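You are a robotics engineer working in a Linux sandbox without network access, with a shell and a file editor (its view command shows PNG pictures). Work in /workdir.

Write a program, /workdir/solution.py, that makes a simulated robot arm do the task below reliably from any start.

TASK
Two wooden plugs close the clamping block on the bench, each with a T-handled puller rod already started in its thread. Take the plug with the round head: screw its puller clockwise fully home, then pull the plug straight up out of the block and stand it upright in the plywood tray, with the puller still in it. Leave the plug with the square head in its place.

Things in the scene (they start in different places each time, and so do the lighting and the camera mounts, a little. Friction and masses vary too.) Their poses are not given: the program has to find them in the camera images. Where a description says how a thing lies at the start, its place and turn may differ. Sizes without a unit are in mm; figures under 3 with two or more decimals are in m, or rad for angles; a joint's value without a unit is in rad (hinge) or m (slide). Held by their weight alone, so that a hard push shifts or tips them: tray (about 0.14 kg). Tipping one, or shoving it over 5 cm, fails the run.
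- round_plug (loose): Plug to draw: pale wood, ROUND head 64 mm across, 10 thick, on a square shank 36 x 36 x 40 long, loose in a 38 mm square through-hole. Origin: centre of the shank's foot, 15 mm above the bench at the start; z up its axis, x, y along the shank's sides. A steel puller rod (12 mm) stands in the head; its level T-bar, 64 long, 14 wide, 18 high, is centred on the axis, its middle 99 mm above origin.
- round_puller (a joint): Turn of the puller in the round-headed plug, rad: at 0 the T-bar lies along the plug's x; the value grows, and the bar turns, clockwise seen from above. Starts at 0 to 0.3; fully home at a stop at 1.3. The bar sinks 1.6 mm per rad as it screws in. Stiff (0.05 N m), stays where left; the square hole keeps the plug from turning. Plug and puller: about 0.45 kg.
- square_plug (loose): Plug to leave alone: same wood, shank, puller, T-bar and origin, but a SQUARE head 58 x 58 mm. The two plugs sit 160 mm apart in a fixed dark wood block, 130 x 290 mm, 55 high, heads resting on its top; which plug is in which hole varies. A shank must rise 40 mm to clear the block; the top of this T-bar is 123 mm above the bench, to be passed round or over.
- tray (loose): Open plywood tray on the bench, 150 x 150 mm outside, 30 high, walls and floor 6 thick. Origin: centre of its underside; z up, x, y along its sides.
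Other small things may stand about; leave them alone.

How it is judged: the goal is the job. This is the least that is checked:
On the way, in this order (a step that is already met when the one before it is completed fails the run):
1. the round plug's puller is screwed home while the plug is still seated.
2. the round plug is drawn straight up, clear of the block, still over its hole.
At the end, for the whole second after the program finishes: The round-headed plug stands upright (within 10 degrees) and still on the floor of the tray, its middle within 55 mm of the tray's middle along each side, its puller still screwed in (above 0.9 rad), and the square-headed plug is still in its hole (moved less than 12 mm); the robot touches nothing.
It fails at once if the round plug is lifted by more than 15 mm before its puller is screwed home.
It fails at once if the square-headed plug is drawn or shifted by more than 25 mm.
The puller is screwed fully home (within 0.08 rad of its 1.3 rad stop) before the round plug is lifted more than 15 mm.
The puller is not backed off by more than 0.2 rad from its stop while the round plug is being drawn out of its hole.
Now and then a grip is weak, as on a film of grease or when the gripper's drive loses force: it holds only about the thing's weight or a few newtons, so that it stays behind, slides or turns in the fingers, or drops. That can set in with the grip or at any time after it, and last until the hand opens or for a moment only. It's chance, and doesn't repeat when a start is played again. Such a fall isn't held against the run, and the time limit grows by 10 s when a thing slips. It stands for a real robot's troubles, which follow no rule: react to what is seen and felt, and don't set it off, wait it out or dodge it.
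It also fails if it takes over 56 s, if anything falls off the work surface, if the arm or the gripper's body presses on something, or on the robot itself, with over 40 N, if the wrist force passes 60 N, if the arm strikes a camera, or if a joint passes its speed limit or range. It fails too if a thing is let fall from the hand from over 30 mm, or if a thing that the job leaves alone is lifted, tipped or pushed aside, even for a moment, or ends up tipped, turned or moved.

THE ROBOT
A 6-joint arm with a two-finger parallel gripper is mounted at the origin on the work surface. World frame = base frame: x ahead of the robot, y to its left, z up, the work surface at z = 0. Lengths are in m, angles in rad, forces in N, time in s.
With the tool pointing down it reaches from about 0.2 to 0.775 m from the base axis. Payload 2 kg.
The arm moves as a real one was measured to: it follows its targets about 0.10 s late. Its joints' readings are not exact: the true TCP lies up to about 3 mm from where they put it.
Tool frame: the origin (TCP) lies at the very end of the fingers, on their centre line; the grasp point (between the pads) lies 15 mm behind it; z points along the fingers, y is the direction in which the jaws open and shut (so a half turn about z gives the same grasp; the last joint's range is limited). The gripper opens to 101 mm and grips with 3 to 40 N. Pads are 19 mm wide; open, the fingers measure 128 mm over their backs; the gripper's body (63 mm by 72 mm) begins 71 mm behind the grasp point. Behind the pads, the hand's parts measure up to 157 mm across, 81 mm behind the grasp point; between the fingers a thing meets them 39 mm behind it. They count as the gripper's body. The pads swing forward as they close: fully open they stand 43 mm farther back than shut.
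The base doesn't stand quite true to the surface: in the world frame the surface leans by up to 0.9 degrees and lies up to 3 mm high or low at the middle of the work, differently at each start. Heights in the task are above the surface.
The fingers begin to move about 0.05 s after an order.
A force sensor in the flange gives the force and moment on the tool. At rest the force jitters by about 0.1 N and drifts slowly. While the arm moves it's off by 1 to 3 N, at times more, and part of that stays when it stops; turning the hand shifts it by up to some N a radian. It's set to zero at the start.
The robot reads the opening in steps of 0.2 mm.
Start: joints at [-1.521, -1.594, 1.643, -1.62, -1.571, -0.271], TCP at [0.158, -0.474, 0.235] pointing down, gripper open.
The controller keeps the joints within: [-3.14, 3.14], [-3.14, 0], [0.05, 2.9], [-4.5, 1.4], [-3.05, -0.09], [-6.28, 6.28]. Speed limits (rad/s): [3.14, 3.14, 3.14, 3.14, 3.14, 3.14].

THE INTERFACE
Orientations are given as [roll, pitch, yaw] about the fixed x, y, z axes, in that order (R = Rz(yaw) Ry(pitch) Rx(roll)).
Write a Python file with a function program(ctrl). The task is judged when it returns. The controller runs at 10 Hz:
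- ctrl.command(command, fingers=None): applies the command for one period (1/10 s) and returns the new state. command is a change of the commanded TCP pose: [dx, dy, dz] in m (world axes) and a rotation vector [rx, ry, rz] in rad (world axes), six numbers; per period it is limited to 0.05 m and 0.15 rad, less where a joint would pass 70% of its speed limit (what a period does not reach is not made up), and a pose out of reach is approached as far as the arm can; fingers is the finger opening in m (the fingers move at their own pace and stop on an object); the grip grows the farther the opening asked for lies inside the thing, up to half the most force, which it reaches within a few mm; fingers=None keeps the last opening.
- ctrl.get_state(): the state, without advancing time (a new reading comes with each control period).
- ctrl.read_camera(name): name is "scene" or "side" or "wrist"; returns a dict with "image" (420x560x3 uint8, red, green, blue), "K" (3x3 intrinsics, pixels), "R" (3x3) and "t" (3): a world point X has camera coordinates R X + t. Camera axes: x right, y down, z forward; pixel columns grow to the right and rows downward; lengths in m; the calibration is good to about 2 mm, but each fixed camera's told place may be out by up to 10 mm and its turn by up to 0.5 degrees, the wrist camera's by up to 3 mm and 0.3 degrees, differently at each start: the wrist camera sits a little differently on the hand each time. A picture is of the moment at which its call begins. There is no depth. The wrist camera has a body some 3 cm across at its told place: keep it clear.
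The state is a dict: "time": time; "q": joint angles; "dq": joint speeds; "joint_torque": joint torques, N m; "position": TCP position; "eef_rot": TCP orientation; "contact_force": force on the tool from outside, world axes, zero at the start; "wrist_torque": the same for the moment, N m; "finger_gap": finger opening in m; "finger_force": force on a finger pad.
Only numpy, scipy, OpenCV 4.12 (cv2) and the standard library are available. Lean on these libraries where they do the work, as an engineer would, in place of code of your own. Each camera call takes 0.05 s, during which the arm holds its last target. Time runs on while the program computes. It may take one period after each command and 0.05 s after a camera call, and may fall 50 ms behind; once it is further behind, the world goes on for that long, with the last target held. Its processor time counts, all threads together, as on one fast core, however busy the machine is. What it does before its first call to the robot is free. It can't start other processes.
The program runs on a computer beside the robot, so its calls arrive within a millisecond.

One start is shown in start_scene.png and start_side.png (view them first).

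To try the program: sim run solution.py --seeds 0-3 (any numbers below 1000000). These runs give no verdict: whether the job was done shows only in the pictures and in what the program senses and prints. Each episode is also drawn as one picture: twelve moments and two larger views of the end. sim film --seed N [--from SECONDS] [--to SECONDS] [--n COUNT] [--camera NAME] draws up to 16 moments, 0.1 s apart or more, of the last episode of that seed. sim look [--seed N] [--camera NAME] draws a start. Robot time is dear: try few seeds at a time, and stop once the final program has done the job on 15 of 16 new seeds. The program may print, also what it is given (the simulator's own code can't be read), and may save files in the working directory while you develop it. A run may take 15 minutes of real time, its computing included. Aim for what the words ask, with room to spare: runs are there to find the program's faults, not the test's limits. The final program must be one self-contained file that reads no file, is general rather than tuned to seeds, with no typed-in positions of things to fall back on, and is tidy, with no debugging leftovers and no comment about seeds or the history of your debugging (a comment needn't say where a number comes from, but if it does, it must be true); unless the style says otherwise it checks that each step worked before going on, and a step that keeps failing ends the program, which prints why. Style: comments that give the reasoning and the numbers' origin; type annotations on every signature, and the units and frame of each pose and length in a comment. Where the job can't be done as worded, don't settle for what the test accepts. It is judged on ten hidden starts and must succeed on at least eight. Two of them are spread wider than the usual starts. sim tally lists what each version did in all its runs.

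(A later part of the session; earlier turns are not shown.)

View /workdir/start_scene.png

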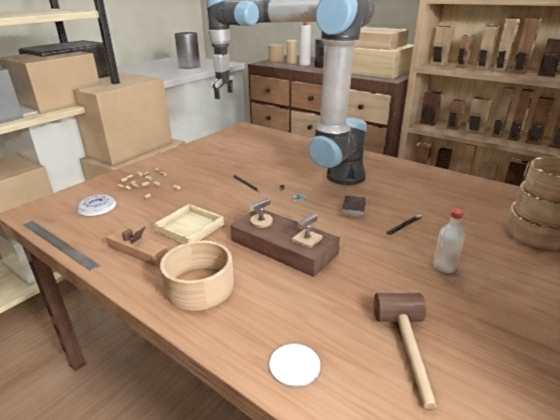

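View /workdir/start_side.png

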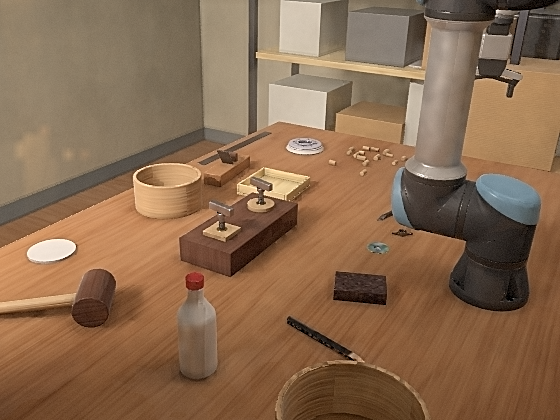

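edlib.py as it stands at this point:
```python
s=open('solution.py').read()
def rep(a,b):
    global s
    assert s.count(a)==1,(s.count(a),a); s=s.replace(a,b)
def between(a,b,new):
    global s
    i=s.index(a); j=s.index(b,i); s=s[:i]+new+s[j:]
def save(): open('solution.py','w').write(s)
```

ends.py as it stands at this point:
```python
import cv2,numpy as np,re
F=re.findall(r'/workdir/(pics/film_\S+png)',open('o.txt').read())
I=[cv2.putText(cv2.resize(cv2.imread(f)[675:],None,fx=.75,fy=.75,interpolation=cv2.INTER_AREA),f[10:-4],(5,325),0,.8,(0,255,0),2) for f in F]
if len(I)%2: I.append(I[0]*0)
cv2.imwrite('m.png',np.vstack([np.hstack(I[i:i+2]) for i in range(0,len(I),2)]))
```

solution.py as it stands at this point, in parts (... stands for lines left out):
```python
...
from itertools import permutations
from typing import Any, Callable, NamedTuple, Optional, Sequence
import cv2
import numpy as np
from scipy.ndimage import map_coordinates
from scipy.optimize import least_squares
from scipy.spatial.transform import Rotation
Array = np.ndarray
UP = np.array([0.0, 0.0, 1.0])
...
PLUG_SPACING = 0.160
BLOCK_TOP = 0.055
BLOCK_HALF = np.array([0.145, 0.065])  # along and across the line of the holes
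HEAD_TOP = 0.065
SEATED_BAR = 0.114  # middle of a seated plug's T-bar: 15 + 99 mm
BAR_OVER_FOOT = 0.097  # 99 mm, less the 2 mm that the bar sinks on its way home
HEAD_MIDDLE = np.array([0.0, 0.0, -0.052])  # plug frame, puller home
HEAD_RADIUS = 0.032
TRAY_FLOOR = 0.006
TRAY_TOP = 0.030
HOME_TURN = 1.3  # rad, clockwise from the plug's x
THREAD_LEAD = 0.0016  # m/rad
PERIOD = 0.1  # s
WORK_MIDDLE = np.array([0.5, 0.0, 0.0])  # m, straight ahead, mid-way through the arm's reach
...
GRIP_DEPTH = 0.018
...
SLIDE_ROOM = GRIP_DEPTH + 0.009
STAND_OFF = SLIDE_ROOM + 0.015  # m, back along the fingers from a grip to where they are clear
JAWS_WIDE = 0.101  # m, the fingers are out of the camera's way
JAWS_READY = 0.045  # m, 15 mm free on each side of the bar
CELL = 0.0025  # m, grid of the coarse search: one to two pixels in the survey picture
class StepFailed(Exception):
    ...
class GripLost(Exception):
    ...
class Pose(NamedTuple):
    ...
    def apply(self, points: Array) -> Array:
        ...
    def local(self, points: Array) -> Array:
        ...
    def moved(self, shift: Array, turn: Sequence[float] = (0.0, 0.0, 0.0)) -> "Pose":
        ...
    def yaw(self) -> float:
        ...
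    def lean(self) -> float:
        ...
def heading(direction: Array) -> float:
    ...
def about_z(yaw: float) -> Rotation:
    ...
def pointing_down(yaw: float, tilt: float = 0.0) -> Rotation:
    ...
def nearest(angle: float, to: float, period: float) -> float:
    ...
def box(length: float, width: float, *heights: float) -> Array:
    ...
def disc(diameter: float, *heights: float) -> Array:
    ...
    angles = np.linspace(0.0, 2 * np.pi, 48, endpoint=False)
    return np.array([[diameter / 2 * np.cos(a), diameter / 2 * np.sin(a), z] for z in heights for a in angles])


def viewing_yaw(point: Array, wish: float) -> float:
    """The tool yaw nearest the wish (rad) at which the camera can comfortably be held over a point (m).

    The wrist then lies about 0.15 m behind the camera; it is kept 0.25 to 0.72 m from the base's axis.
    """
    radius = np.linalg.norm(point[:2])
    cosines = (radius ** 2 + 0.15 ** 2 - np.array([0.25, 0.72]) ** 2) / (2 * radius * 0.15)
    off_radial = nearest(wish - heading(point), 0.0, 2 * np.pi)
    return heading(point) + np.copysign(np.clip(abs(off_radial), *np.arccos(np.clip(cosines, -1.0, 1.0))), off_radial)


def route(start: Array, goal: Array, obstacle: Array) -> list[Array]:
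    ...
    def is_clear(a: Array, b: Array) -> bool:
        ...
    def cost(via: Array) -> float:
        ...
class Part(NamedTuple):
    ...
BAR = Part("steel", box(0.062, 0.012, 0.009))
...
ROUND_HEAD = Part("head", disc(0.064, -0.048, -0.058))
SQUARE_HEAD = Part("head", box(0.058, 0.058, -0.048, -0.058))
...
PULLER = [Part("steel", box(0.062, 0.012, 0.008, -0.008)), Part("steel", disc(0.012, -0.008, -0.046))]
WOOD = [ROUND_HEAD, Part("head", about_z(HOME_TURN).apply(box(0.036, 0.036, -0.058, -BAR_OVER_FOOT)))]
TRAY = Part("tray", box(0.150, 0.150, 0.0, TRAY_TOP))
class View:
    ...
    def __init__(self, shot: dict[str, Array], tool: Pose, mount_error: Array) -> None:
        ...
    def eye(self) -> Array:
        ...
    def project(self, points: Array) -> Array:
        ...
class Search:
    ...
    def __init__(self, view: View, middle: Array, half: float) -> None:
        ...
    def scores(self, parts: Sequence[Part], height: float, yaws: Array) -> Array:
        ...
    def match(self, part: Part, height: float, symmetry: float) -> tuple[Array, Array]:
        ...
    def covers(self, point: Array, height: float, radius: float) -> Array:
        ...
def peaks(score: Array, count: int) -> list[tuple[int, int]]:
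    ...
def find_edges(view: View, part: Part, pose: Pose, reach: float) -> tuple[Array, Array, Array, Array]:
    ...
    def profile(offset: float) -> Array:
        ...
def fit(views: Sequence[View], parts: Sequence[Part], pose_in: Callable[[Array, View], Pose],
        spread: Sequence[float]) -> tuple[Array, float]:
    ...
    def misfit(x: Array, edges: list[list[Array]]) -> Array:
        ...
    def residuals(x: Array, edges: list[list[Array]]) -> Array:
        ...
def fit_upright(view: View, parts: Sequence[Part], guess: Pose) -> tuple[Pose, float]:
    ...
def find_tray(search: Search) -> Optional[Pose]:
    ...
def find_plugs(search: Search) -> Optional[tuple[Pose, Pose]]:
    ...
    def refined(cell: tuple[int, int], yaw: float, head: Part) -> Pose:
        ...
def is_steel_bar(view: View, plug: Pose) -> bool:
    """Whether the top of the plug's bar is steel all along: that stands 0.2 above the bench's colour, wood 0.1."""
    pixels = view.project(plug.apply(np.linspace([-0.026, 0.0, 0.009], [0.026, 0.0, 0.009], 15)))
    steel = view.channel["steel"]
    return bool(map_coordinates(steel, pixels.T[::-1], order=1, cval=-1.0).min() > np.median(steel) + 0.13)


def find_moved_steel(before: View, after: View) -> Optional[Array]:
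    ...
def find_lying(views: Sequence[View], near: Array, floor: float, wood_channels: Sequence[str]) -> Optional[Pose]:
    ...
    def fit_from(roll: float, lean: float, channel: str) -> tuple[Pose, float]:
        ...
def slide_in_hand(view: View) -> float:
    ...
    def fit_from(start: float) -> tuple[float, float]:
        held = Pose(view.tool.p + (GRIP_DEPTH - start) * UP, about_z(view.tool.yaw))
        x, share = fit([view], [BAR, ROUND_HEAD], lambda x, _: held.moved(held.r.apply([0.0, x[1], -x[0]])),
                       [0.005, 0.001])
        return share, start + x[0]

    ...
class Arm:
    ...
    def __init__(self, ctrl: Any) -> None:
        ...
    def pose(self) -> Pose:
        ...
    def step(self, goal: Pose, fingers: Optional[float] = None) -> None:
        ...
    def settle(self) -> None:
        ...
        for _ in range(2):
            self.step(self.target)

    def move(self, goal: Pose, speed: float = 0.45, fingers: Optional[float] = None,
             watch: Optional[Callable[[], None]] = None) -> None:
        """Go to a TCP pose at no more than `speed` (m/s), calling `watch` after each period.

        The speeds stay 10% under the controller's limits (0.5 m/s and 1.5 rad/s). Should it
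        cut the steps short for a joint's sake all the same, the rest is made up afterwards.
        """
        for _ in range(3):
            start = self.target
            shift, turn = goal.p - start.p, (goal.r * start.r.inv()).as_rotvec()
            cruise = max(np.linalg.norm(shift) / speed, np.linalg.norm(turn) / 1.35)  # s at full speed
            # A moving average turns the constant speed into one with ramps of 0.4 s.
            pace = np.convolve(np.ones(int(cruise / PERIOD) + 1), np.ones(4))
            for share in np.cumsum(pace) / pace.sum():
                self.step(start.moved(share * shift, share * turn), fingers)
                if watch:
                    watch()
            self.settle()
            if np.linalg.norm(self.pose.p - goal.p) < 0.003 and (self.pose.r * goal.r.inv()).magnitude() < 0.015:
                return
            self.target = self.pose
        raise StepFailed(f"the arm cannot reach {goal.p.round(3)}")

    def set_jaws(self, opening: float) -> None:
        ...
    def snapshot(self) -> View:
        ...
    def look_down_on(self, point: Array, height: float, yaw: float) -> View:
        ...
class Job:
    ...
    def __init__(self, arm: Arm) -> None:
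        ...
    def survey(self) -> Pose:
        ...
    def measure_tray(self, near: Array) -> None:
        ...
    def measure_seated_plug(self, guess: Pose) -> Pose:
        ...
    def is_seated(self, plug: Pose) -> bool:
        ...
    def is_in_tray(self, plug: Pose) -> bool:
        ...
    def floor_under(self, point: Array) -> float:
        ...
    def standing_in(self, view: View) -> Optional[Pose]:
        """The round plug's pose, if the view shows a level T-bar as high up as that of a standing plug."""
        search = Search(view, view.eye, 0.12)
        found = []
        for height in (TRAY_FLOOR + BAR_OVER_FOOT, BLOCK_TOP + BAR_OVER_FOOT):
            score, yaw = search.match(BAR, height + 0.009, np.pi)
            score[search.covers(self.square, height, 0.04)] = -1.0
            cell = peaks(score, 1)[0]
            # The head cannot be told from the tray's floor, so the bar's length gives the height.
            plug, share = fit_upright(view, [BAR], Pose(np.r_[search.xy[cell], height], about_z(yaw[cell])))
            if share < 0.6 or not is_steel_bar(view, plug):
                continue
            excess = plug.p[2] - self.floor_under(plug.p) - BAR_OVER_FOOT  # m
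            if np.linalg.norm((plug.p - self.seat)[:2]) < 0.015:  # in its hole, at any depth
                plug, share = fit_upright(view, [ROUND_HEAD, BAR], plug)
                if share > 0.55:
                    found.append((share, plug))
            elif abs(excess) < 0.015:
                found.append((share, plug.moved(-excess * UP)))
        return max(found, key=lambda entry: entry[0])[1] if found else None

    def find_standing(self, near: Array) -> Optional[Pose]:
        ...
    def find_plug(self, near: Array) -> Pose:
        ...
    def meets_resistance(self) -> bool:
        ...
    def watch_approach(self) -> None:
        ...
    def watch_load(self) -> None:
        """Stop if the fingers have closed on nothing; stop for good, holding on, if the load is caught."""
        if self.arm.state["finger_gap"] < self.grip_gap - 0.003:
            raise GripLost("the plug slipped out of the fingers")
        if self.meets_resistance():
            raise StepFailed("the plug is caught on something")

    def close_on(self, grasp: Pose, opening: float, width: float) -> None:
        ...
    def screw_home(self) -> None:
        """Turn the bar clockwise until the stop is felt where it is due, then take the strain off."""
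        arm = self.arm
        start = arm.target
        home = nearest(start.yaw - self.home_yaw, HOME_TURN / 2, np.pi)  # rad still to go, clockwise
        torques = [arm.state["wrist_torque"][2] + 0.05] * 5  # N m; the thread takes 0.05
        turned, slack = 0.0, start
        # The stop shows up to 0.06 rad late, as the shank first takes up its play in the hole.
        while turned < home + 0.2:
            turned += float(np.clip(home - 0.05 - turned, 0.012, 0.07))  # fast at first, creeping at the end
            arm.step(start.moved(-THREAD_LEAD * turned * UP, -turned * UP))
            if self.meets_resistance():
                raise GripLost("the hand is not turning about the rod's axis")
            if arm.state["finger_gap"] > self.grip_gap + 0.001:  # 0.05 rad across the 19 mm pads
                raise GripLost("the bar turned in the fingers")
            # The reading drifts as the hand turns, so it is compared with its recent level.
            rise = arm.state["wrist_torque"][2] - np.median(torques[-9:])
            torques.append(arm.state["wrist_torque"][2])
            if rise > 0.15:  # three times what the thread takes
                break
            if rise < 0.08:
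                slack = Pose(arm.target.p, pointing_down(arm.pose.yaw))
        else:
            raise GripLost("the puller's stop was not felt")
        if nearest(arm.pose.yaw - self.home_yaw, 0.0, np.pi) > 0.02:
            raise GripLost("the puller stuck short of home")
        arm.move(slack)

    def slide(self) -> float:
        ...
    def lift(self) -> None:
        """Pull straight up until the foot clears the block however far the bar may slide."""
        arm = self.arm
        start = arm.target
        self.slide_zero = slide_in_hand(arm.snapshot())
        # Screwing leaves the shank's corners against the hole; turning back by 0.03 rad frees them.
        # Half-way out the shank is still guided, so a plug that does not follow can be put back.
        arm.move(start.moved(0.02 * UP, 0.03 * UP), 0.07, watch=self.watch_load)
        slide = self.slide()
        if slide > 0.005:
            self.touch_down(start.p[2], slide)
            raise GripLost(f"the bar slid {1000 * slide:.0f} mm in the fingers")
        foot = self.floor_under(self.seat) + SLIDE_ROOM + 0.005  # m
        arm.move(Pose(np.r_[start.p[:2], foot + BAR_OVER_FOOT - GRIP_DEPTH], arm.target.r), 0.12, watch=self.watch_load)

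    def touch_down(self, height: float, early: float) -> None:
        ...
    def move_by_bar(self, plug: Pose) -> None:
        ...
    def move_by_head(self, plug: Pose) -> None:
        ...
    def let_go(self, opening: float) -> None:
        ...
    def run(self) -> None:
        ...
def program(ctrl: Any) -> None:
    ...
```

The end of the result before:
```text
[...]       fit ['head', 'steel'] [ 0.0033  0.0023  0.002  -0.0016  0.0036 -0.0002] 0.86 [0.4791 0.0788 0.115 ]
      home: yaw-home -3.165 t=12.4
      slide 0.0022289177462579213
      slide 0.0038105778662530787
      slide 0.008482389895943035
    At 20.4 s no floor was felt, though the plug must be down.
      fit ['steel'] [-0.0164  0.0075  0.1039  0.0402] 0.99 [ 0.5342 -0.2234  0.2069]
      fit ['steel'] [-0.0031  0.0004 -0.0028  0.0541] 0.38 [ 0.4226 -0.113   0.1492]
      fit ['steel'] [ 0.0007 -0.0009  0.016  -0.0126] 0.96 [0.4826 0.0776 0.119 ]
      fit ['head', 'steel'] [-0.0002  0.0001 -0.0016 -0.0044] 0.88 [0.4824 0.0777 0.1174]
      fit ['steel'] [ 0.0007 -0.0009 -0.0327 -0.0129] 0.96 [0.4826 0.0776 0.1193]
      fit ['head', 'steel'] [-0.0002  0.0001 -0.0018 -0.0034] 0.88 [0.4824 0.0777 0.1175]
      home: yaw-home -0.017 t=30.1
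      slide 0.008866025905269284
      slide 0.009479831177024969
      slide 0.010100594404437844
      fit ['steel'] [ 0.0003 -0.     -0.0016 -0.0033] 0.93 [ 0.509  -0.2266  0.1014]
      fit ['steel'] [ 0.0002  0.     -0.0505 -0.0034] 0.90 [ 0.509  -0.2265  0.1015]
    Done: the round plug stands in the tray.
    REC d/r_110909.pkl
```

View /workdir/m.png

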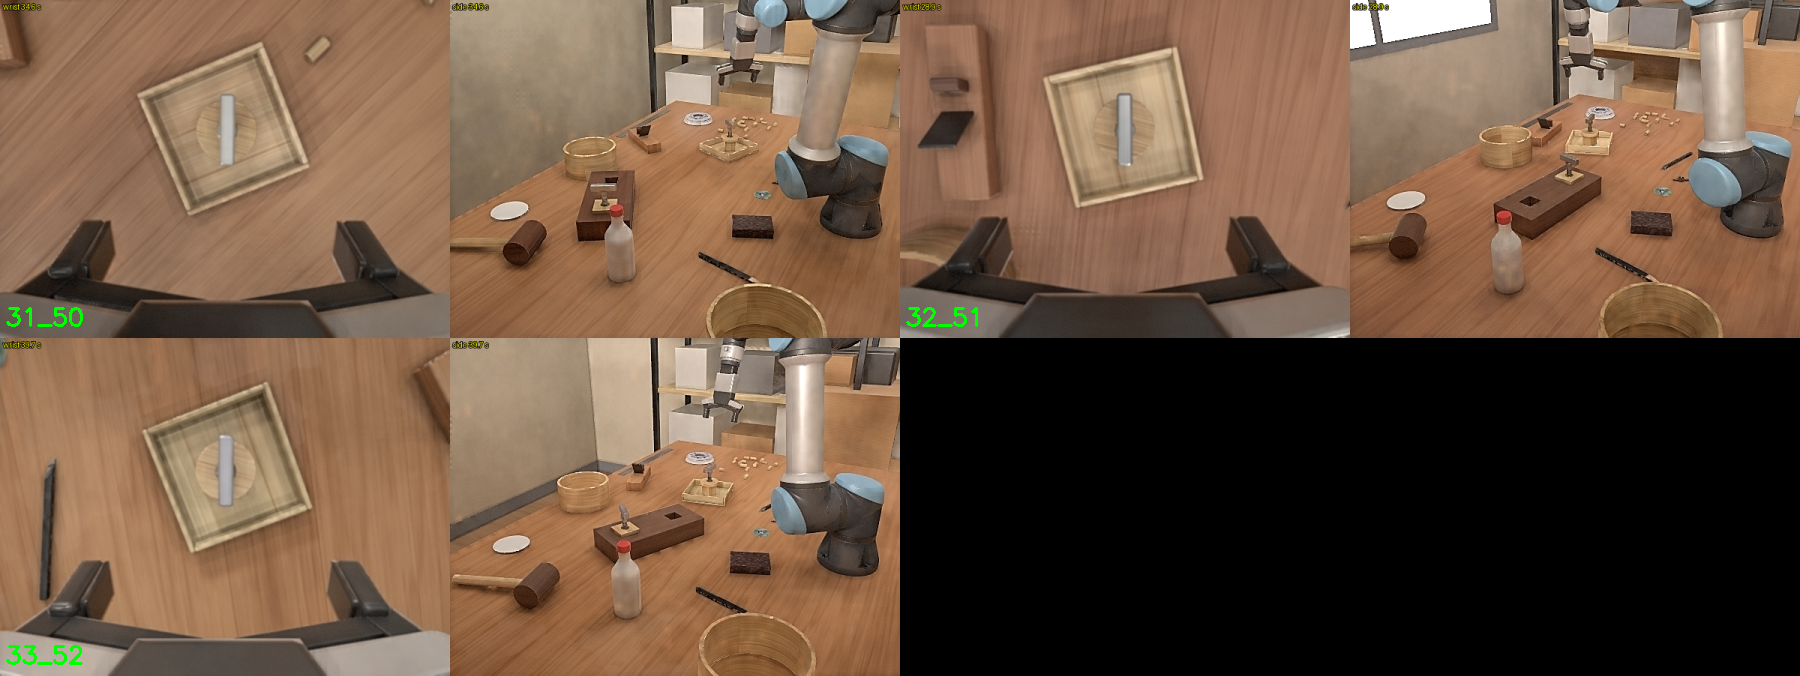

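```bash
cd /workdir; cat > ed5.py <<'E'
from edlib import *
rep('''                if share > 0.55:
                    found.append((share, plug))
''','''                excess = plug.p[2] - (self.seat[2] - THREAD_LEAD * HOME_TURN)
                if share > 0.55:  # the seat's height, from two nearer views, is the better figure
                    found.append((share, plug.moved(-excess * UP) if excess < 0.008 else plug))
''')
rep('''        """Stop if the fingers have closed on nothing; stop for good, holding on, if the load is caught."""
        if self.arm.state["finger_gap"] < self.grip_gap - 0.003:''','''        """Stop if the fingers hold nothing; stop for good, holding on, if the load is caught."""
        if self.arm.state["finger_gap"] < self.grip_gap - 0.003 or self.arm.state["finger_force"] < 0.1:''')
rep('''            self.touch_down(start.p[2], slide)
''','''            arm.move(start.moved((slide + 0.002) * UP), 0.05)  # to within 2 mm of where it stood
''')
rep("        return share, start + x[0]\n","        return share if start + x[0] > -0.005 else 0.0, start + x[0]  # it cannot have slid upwards\n")
rep("np.pi) > 0.02:","np.pi) > 0.03:")
rep('''        arm.move(slack)
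''','''        arm.move(slack)
        print(f"At {arm.state['time']:.1f} s the puller is home, after a turn of {turned:.2f} rad.")
''')
rep("it is kept 0.25","it is kept 0.25") 
rep("""        The speeds stay 10% under""","""        The speeds stay at least 10% under""")
rep("""1.5 rad/s). Should it
        cut the steps""","""1.5 rad/s).
        Should it cut the steps""")
rep("that stands 0.2 above the bench's colour, wood 0.1.","steel reads over 0.2 above the bench, wood about 0.1 at most.")
rep('''"""Whether the top of the plug's bar is steel all along: steel''','''"""Whether the bar's top is steel all along: steel''')
save()
E
python3 ed5.py; awk 'length>120' solution.py; sed -n '/^class Job/,$p' solution.py; sim run solution.py --seeds 100-107 > o.txt; grep -v -e drawn -e printed o.txt; python3 ends.py
```

View /workdir/m.png

```text
class Job:
    """The steps of the task, and what has been learnt about the bench."""

    tray: Pose
    overview: View  # the first picture from high up
    seat: Array  # m, middle of the round plug's T-bar as first seen
    square: Array  # m, middle of the square plug's T-bar
    home_yaw: float  # rad, of the round plug's T-bar when home, the shank square in its hole

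    def __init__(self, arm: Arm) -> None:
        self.arm = arm
        self.grip_gap = 0.0  # m, finger opening on the plug
        self.slide_zero = 0.0  # m, what slide_in_hand gives before the lift
        self.unloaded = np.zeros(3)  # N, force reading just before the fingers closed

    def survey(self) -> Pose:
        """Find the tray and both plugs, first from high up and then closely. Gives the round plug's pose."""
        tray, plugs, views = None, None, []
        # From 0.74 m the picture spans about 0.9 by 0.5 m of the bench. If that misses
        # something, the camera is shifted (m) to each side, back and ahead.
        for shift, height in (((0.0, 0.0), 0.74), ((0.0, 0.2), 0.68), ((-0.15, 0.0), 0.74),
                              ((0.0, -0.2), 0.68), ((0.15, 0.05), 0.62)):
            middle = WORK_MIDDLE[:2] + shift
            views.append(self.arm.look_down_on(middle, height, 0.0))
            search = Search(views[-1], middle, 0.48)
            tray, plugs = tray or find_tray(search), plugs or find_plugs(search)
            if tray and plugs:
                break
        else:
            raise StepFailed("the plugs were not found" if tray else "the tray was not found")
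        self.overview = views[0]
        self.measure_tray(tray.p)
        plug = self.measure_seated_plug(plugs[0])
        self.seat = plug.p
        self.square = plug.p + plugs[1].p - plugs[0].p
        # The holes are square to the line between them, and the bar starts 0 to 0.3 rad
        # clockwise of one of their sides.
        side_yaw = nearest(heading(self.square - self.seat), plug.yaw + 0.15, np.pi / 2)
        self.home_yaw = side_yaw - HOME_TURN
        return plug

    def measure_tray(self, near: Array) -> None:
        """Fit the tray from close above a point (m). Its size in the picture gives its height."""
        view = self.arm.look_down_on(near, 0.42, self.arm.target.yaw)
        guess = find_tray(Search(view, near, 0.16))
        if guess is None:
            raise StepFailed("seen closely, the tray is not where it seemed to be")
        self.tray, _ = fit_upright(view, [TRAY], guess)
    def measure_seated_plug(self, guess: Pose) -> Pose:
        """Fit the round plug and the camera's mounting error together.

        Two pictures are taken with the hand turned 1.2 rad between them: the mounting error
        turns with the hand and the plug does not. With the camera 0.36 m up, the fingers
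        pass some 4 cm or more over the T-bars.
        """
        last = viewing_yaw(guess.p, nearest(guess.yaw, 0.3, np.pi))  # ready to grip, the camera on the far side
        first = last + np.copysign(1.2, heading(guess.p) - last)
        views = [self.arm.look_down_on(guess.p, 0.36, yaw) for yaw in (first, last)]
        x, share = fit(views, [ROUND_HEAD, BAR],
                       lambda x, view: guess.moved(x[:3] - view.tool.r.apply([x[4], x[5], 0.0]), x[3] * UP),
                       [0.01, 0.01, 0.005, 0.1, 0.003, 0.003])
        if share < 0.55:
            raise StepFailed("seen closely, the plug does not have a round head")
        self.arm.mount_error = np.array([x[4], x[5], 0.0])
        return guess.moved(x[:3], x[3] * UP)

    def is_seated(self, plug: Pose) -> bool:
        """Whether the plug is at its hole: the shank's play lets the bar stray by some 4 mm."""
        return bool(np.linalg.norm((plug.p - self.seat)[:2]) < 0.007 and plug.p[2] < self.seat[2] + 0.02)

    def is_in_tray(self, plug: Pose) -> bool:
        """Whether the plug stands within 45 mm of the tray's middle; the task allows 55."""
        return bool(plug.lean < 0.1 and np.abs(self.tray.local(plug.p)[:2]).max() < 0.045)

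    def floor_under(self, point: Array) -> float:
        """Height (m) of the block, the tray's floor or the bench, whichever lies under a point (m)."""
        block = Pose((self.seat + self.square) / 2, about_z(heading(self.square - self.seat)))
        bench_at_block = self.seat[2] - SEATED_BAR
        if np.all(np.abs(block.local(point)[:2]) < BLOCK_HALF):
            return bench_at_block + BLOCK_TOP
        if np.all(np.abs(self.tray.local(point)[:2]) < 0.075):
            return self.tray.p[2] + TRAY_FLOOR
        return (bench_at_block + self.tray.p[2]) / 2

    def standing_in(self, view: View) -> Optional[Pose]:
        """The round plug's pose, if the view shows a level T-bar as high up as that of a standing plug."""
        search = Search(view, view.eye, 0.12)
        found = []
        for height in (TRAY_FLOOR + BAR_OVER_FOOT, BLOCK_TOP + BAR_OVER_FOOT):
            score, yaw = search.match(BAR, height + 0.009, np.pi)
            score[search.covers(self.square, height, 0.04)] = -1.0
            cell = peaks(score, 1)[0]
            # The head cannot be told from the tray's floor, so the bar's length gives the height.
            plug, share = fit_upright(view, [BAR], Pose(np.r_[search.xy[cell], height], about_z(yaw[cell])))
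            if share < 0.6 or not is_steel_bar(view, plug):
                continue
            excess = plug.p[2] - self.floor_under(plug.p) - BAR_OVER_FOOT  # m
            if np.linalg.norm((plug.p - self.seat)[:2]) < 0.015:  # in its hole, at any depth
                plug, share = fit_upright(view, [ROUND_HEAD, BAR], plug)
                excess = plug.p[2] - (self.seat[2] - THREAD_LEAD * HOME_TURN)
                if share > 0.55:  # the seat's height, from two nearer views, is the better figure
                    found.append((share, plug.moved(-excess * UP) if excess < 0.008 else plug))
            elif abs(excess) < 0.015:
                found.append((share, plug.moved(-excess * UP)))
        return max(found, key=lambda entry: entry[0])[1] if found else None

    def find_standing(self, near: Array) -> Optional[Pose]:
        """Look for the plug standing near a point (m), and again from right above it if it is off to a side."""
        plug = self.standing_in(self.arm.look_down_on(near, 0.41, self.arm.target.yaw))
        if plug and np.linalg.norm((plug.p - near)[:2]) > 0.02:
            return self.standing_in(self.arm.look_down_on(plug.p, 0.41, self.arm.target.yaw))
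        return plug

    def find_plug(self, near: Array) -> Pose:
        """Find the round plug again: where it left the hand (m), or else wherever it has tumbled to."""
        arm = self.arm
        if plug := self.find_standing(near):
            return plug
        arm.move(self.overview.tool)
        near = find_moved_steel(self.overview, arm.snapshot())
        if near is None:
            raise StepFailed("the plug is nowhere in sight")
        if plug := self.find_standing(near):
            return plug
        beside = near - [0.0, np.copysign(0.09, near[1]), 0.0]  # m, a second view gives depth
        views = [arm.snapshot(), arm.look_down_on(beside, 0.41, arm.target.yaw)]
        at_tray = np.linalg.norm((near - self.tray.p)[:2]) < 0.16
        plug = find_lying(views, near, self.floor_under(near), ["head", "dark head"] if at_tray else ["head"])
        if plug is None:
            raise StepFailed("the plug has fallen and how it lies cannot be made out")
        return plug

    def meets_resistance(self) -> bool:
        """Whether the hand feels 20 N: well over the plug's weight and the sensor's errors, well under the limits."""
        return bool(np.linalg.norm(self.arm.state["contact_force"] - self.unloaded) > 20.0)

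    def watch_approach(self) -> None:
        """Give up the grip if the open hand runs into something."""
        if self.meets_resistance():
            raise GripLost("the hand met resistance on its way to the plug")

    def watch_load(self) -> None:
        """Stop if the fingers hold nothing; stop for good, holding on, if the load is caught."""
        if self.arm.state["finger_gap"] < self.grip_gap - 0.003 or self.arm.state["finger_force"] < 0.1:
            raise GripLost("the plug slipped out of the fingers")
        if self.meets_resistance():
            raise StepFailed("the plug is caught on something")

    def close_on(self, grasp: Pose, opening: float, width: float) -> None:
        """Come in along the fingers to a TCP pose with the jaws at an opening (m), and grip a width (m)."""
        arm = self.arm
        arm.move(Pose(grasp.apply(-STAND_OFF * UP), grasp.r), fingers=opening)
        self.unloaded = np.array(arm.state["contact_force"])
        arm.move(grasp, 0.07, watch=self.watch_approach)
        arm.set_jaws(0.0)
        self.grip_gap = arm.state["finger_gap"]
        if abs(self.grip_gap - width) > 0.004:
            raise GripLost(f"the fingers closed to {1000 * self.grip_gap:.0f} mm, not {1000 * width:.0f} mm")

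    def screw_home(self) -> None:
        """Turn the bar clockwise until the stop is felt where it is due, then take the strain off."""
        arm = self.arm
        start = arm.target
        home = nearest(start.yaw - self.home_yaw, HOME_TURN / 2, np.pi)  # rad still to go, clockwise
        torques = [arm.state["wrist_torque"][2] + 0.05] * 5  # N m; the thread takes 0.05
        turned, slack = 0.0, start
        # The stop shows up to 0.06 rad late, as the shank first takes up its play in the hole.
        while turned < home + 0.2:
            turned += float(np.clip(home - 0.05 - turned, 0.012, 0.07))  # fast at first, creeping at the end
            arm.step(start.moved(-THREAD_LEAD * turned * UP, -turned * UP))
            if self.meets_resistance():
                raise GripLost("the hand is not turning about the rod's axis")
            if arm.state["finger_gap"] > self.grip_gap + 0.001:  # 0.05 rad across the 19 mm pads
                raise GripLost("the bar turned in the fingers")
            # The reading drifts as the hand turns, so it is compared with its recent level.
            rise = arm.state["wrist_torque"][2] - np.median(torques[-9:])
            torques.append(arm.state["wrist_torque"][2])
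            if rise > 0.15:  # three times what the thread takes
                break
            if rise < 0.08:
                slack = Pose(arm.target.p, pointing_down(arm.pose.yaw))
        else:
            raise GripLost("the puller's stop was not felt")
        if nearest(arm.pose.yaw - self.home_yaw, 0.0, np.pi) > 0.03:
            raise GripLost("the puller stuck short of home")
        arm.move(slack)
        print(f"At {arm.state['time']:.1f} s the puller is home, after a turn of {turned:.2f} rad.")

    def slide(self) -> float:
        """How far the bar has slid down the fingers since the lift began, m."""
        return max(0.0, slide_in_hand(self.arm.snapshot()) - self.slide_zero)

    def lift(self) -> None:
        """Pull straight up until the foot clears the block however far the bar may slide."""
        arm = self.arm
        start = arm.target
        self.slide_zero = slide_in_hand(arm.snapshot())
        # Screwing leaves the shank's corners against the hole; turning back by 0.03 rad frees them.
        # Half-way out the shank is still guided, so a plug that does not follow can be put back.
        arm.move(start.moved(0.02 * UP, 0.03 * UP), 0.07, watch=self.watch_load)
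        slide = self.slide()
        if slide > 0.005:
            arm.move(start.moved((slide + 0.002) * UP), 0.05)  # to within 2 mm of where it stood
            raise GripLost(f"the bar slid {1000 * slide:.0f} mm in the fingers")
        foot = self.floor_under(self.seat) + SLIDE_ROOM + 0.005  # m
        arm.move(Pose(np.r_[start.p[:2], foot + BAR_OVER_FOOT - GRIP_DEPTH], arm.target.r), 0.12, watch=self.watch_load)

    def touch_down(self, height: float, early: float) -> None:
        """Lower the plug until its weight is taken, which is due at a TCP height or up to `early` above it (m)."""
        arm = self.arm
        hanging = arm.state["contact_force"][2]  # N
        while arm.target.p[2] > height - 0.012:
            # Slow to 1 mm a period with 7 mm to spare: the contact pushes back with about 12 N a mm.
            stride = np.clip(0.5 * (arm.target.p[2] - height - early - 0.007), 0.001, 0.007)
            arm.step(arm.target.moved(-stride * UP))
            if arm.state["contact_force"][2] - hanging > 3.5:  # the plug weighs about 4.4 N
                arm.step(Pose(np.r_[arm.target.p[:2], arm.pose.p[2]], arm.target.r))
                arm.settle()
                if arm.state["contact_force"][2] - hanging > 3.0:  # at rest, so not an error of motion
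                    return
            self.watch_load()
        raise GripLost("no floor was felt, though the plug must be down")

    def move_by_bar(self, plug: Pose) -> None:
        """Grip the standing plug across its T-bar, screw that home if seated, and stand the plug in the tray."""
        arm = self.arm
        self.close_on(Pose(plug.p - GRIP_DEPTH * UP, pointing_down(nearest(plug.yaw, arm.target.yaw, np.pi))),
                      JAWS_READY, 0.014)
        if self.is_seated(plug):
            self.screw_home()
        if arm.state["finger_force"] < 10.0:  # N, half of what was ordered
            raise GripLost("the grip is weak")
        self.lift()
        for point in route(arm.target.p[:2], self.tray.p[:2], self.square[:2]):
            arm.move(Pose(np.r_[point, arm.target.p[2]], arm.target.r), 0.2, watch=self.watch_load)
        down = Pose(self.tray.p + (TRAY_FLOOR + BAR_OVER_FOOT - GRIP_DEPTH) * UP, arm.target.r)
        arm.move(down.moved((SLIDE_ROOM + 0.003) * UP), 0.15, watch=self.watch_load)
        self.touch_down(down.p[2], self.slide())

    def move_by_head(self, plug: Pose) -> None:
        """Grip the fallen plug across its round head, swing it upright and stand it in the tray.

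        The swing, up to 2.1 rad, is shared between a hand tilted one way to pick up and the
        other way to put down. At 0.75 rad the camera still passes over the block, and at
        1.2 rad the gripper's body over the tray's wall. The plug can be left leaning by the
        remaining 0.15 rad: it rocks back on to its 36 mm foot.
        """
        arm = self.arm
        reach = 0.022  # m from head to TCP: at 64 mm the fingers end about 13 mm short of the TCP
        clear = 0.24  # m, TCP height at which the swinging plug passes over everything
        pick_tilt = max(-0.75, 1.1 - plug.lean)
        turn = pointing_down(heading(plug.r.apply(UP)), pick_tilt)
        head = plug.apply(HEAD_MIDDLE)
        head[2] = max(head[2], self.tray.p[2] + HEAD_RADIUS * np.sin(plug.lean))  # no lower than the bench allows
        grasp = Pose(head + turn.apply(reach * UP), turn)
        arm.move(Pose(np.r_[grasp.apply(-STAND_OFF * UP)[:2], clear], turn))
        self.close_on(grasp, JAWS_WIDE, 2 * HEAD_RADIUS)
        arm.move(Pose(np.r_[grasp.p[:2], clear], turn), 0.2, watch=self.watch_load)
        # Pointing 0.7 rad left of straight outwards keeps the wrist away from the base and
        # the hand away from the forearm.
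        turn = pointing_down(heading(self.tray.p) + 0.7, min(1.2, pick_tilt + plug.lean))
        down = Pose(self.tray.p + (TRAY_FLOOR + BAR_OVER_FOOT) * UP + HEAD_MIDDLE + turn.apply(reach * UP), turn)
        arm.move(Pose(np.r_[down.p[:2], clear], pointing_down(down.yaw)), 0.25, watch=self.watch_load)
        arm.move(Pose(arm.target.p, turn), watch=self.watch_load)
        arm.move(down.moved(0.015 * UP), 0.2, watch=self.watch_load)
        self.touch_down(down.p[2], 0.005)

    def let_go(self, opening: float) -> None:
        """Open the jaws (m), back off along the fingers and rise above anything the plug can stand on."""
        arm = self.arm
        arm.set_jaws(opening)
        back = Pose(arm.target.apply(-STAND_OFF * UP), arm.target.r)
        if back.lean < np.pi - 0.05:  # a tilted hand must first come out from under the T-bar
            arm.move(back, 0.2)
        arm.move(Pose(np.r_[back.p[:2], max(back.p[2], 0.18)], back.r), 0.25)

    def run(self) -> None:
        """Do the job, taking the plug up again from wherever a failed grip leaves it."""
        plug = self.survey()
        for _ in range(4):
            standing, slipped = plug.lean < 0.1, False
            try:
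                if standing:
                    self.move_by_bar(plug)
                else:
                    self.move_by_head(plug)
            except GripLost as trouble:
                print(f"At {self.arm.state['time']:.1f} s {trouble}.")
                slipped = True
            left_at = self.arm.pose.p
            self.let_go(JAWS_READY if standing else JAWS_WIDE)
            plug = self.find_plug(left_at)
            if slipped and np.linalg.norm((plug.p - self.tray.p)[:2]) < 0.2:  # it may have knocked the tray
                self.measure_tray(self.tray.p)
            if self.is_in_tray(plug):
                return
        raise StepFailed("the plug is not standing in the tray after four tries")


def program(ctrl: Any) -> None:
    """Entry point: do the job and say how it ended."""
    cv2.setNumThreads(1)  # all threads' time is charged, so more of them gain nothing
    try:
        Job(Arm(ctrl)).run()
        print("Done: the round plug stands in the tray.")
    except StepFailed as reason:
        print(f"Stopped: {reason}.")
seed 100: ran (23.38 s, 0.43 s of it while the program computed)
  peaks (forces smoothed over 0.04 s; joint_speed as a share of its limit): {'wrist_N': 9.27, 'joint_speed': 0.54}
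    At 12.5 s the puller is home, after a turn of 1.19 rad.
    Done: the round plug stands in the tray.
seed 101: ran (22.97 s, 0.52 s of it while the program computed)
  peaks (forces smoothed over 0.04 s; joint_speed as a share of its limit): {'wrist_N': 6.06, 'joint_speed': 0.62}
    At 13.0 s the puller is home, after a turn of 1.36 rad.
    Done: the round plug stands in the tray.
seed 102: ran (22.0 s, 0.45 s of it while the program computed)
  peaks (forces smoothed over 0.04 s; joint_speed as a share of its limit): {'wrist_N': 10.11, 'joint_speed': 0.52}
    At 12.2 s the puller is home, after a turn of 1.20 rad.
    Done: the round plug stands in the tray.
seed 103: ran (23.32 s, 0.47 s of it while the program computed)
  peaks (forces smoothed over 0.04 s; joint_speed as a share of its limit): {'wrist_N': 16.66, 'joint_speed': 0.56}
    At 12.4 s the puller is home, after a turn of 1.09 rad.
    Done: the round plug stands in the tray.
seed 104: ran (25.07 s, 0.42 s of it while the program computed)
  peaks (forces smoothed over 0.04 s; joint_speed as a share of its limit): {'wrist_N': 7.09, 'joint_speed': 0.5}
    At 12.9 s the puller is home, after a turn of 1.13 rad.
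    Done: the round plug stands in the tray.
seed 105: ran (23.1 s, 0.35 s of it while the program computed)
  peaks (forces smoothed over 0.04 s; joint_speed as a share of its limit): {'wrist_N': 6.58, 'joint_speed': 0.51}
    At 12.8 s the puller is home, after a turn of 1.30 rad.
    Done: the round plug stands in the tray.
seed 106: ran (24.41 s, 0.46 s of it while the program computed)
  peaks (forces smoothed over 0.04 s; joint_speed as a share of its limit): {'wrist_N': 13.47, 'joint_speed': 0.65}
    At 12.9 s the puller is home, after a turn of 1.34 rad.
    Done: the round plug stands in the tray.
seed 107: ran (22.38 s, 0.43 s of it while the program computed)
  peaks (forces smoothed over 0.04 s; joint_speed as a share of its limit): {'wrist_N': 9.53, 'joint_speed': 0.54}
    At 12.8 s the puller is home, after a turn of 1.35 rad.
    Done: the round plug stands in the tray.
8 run
```

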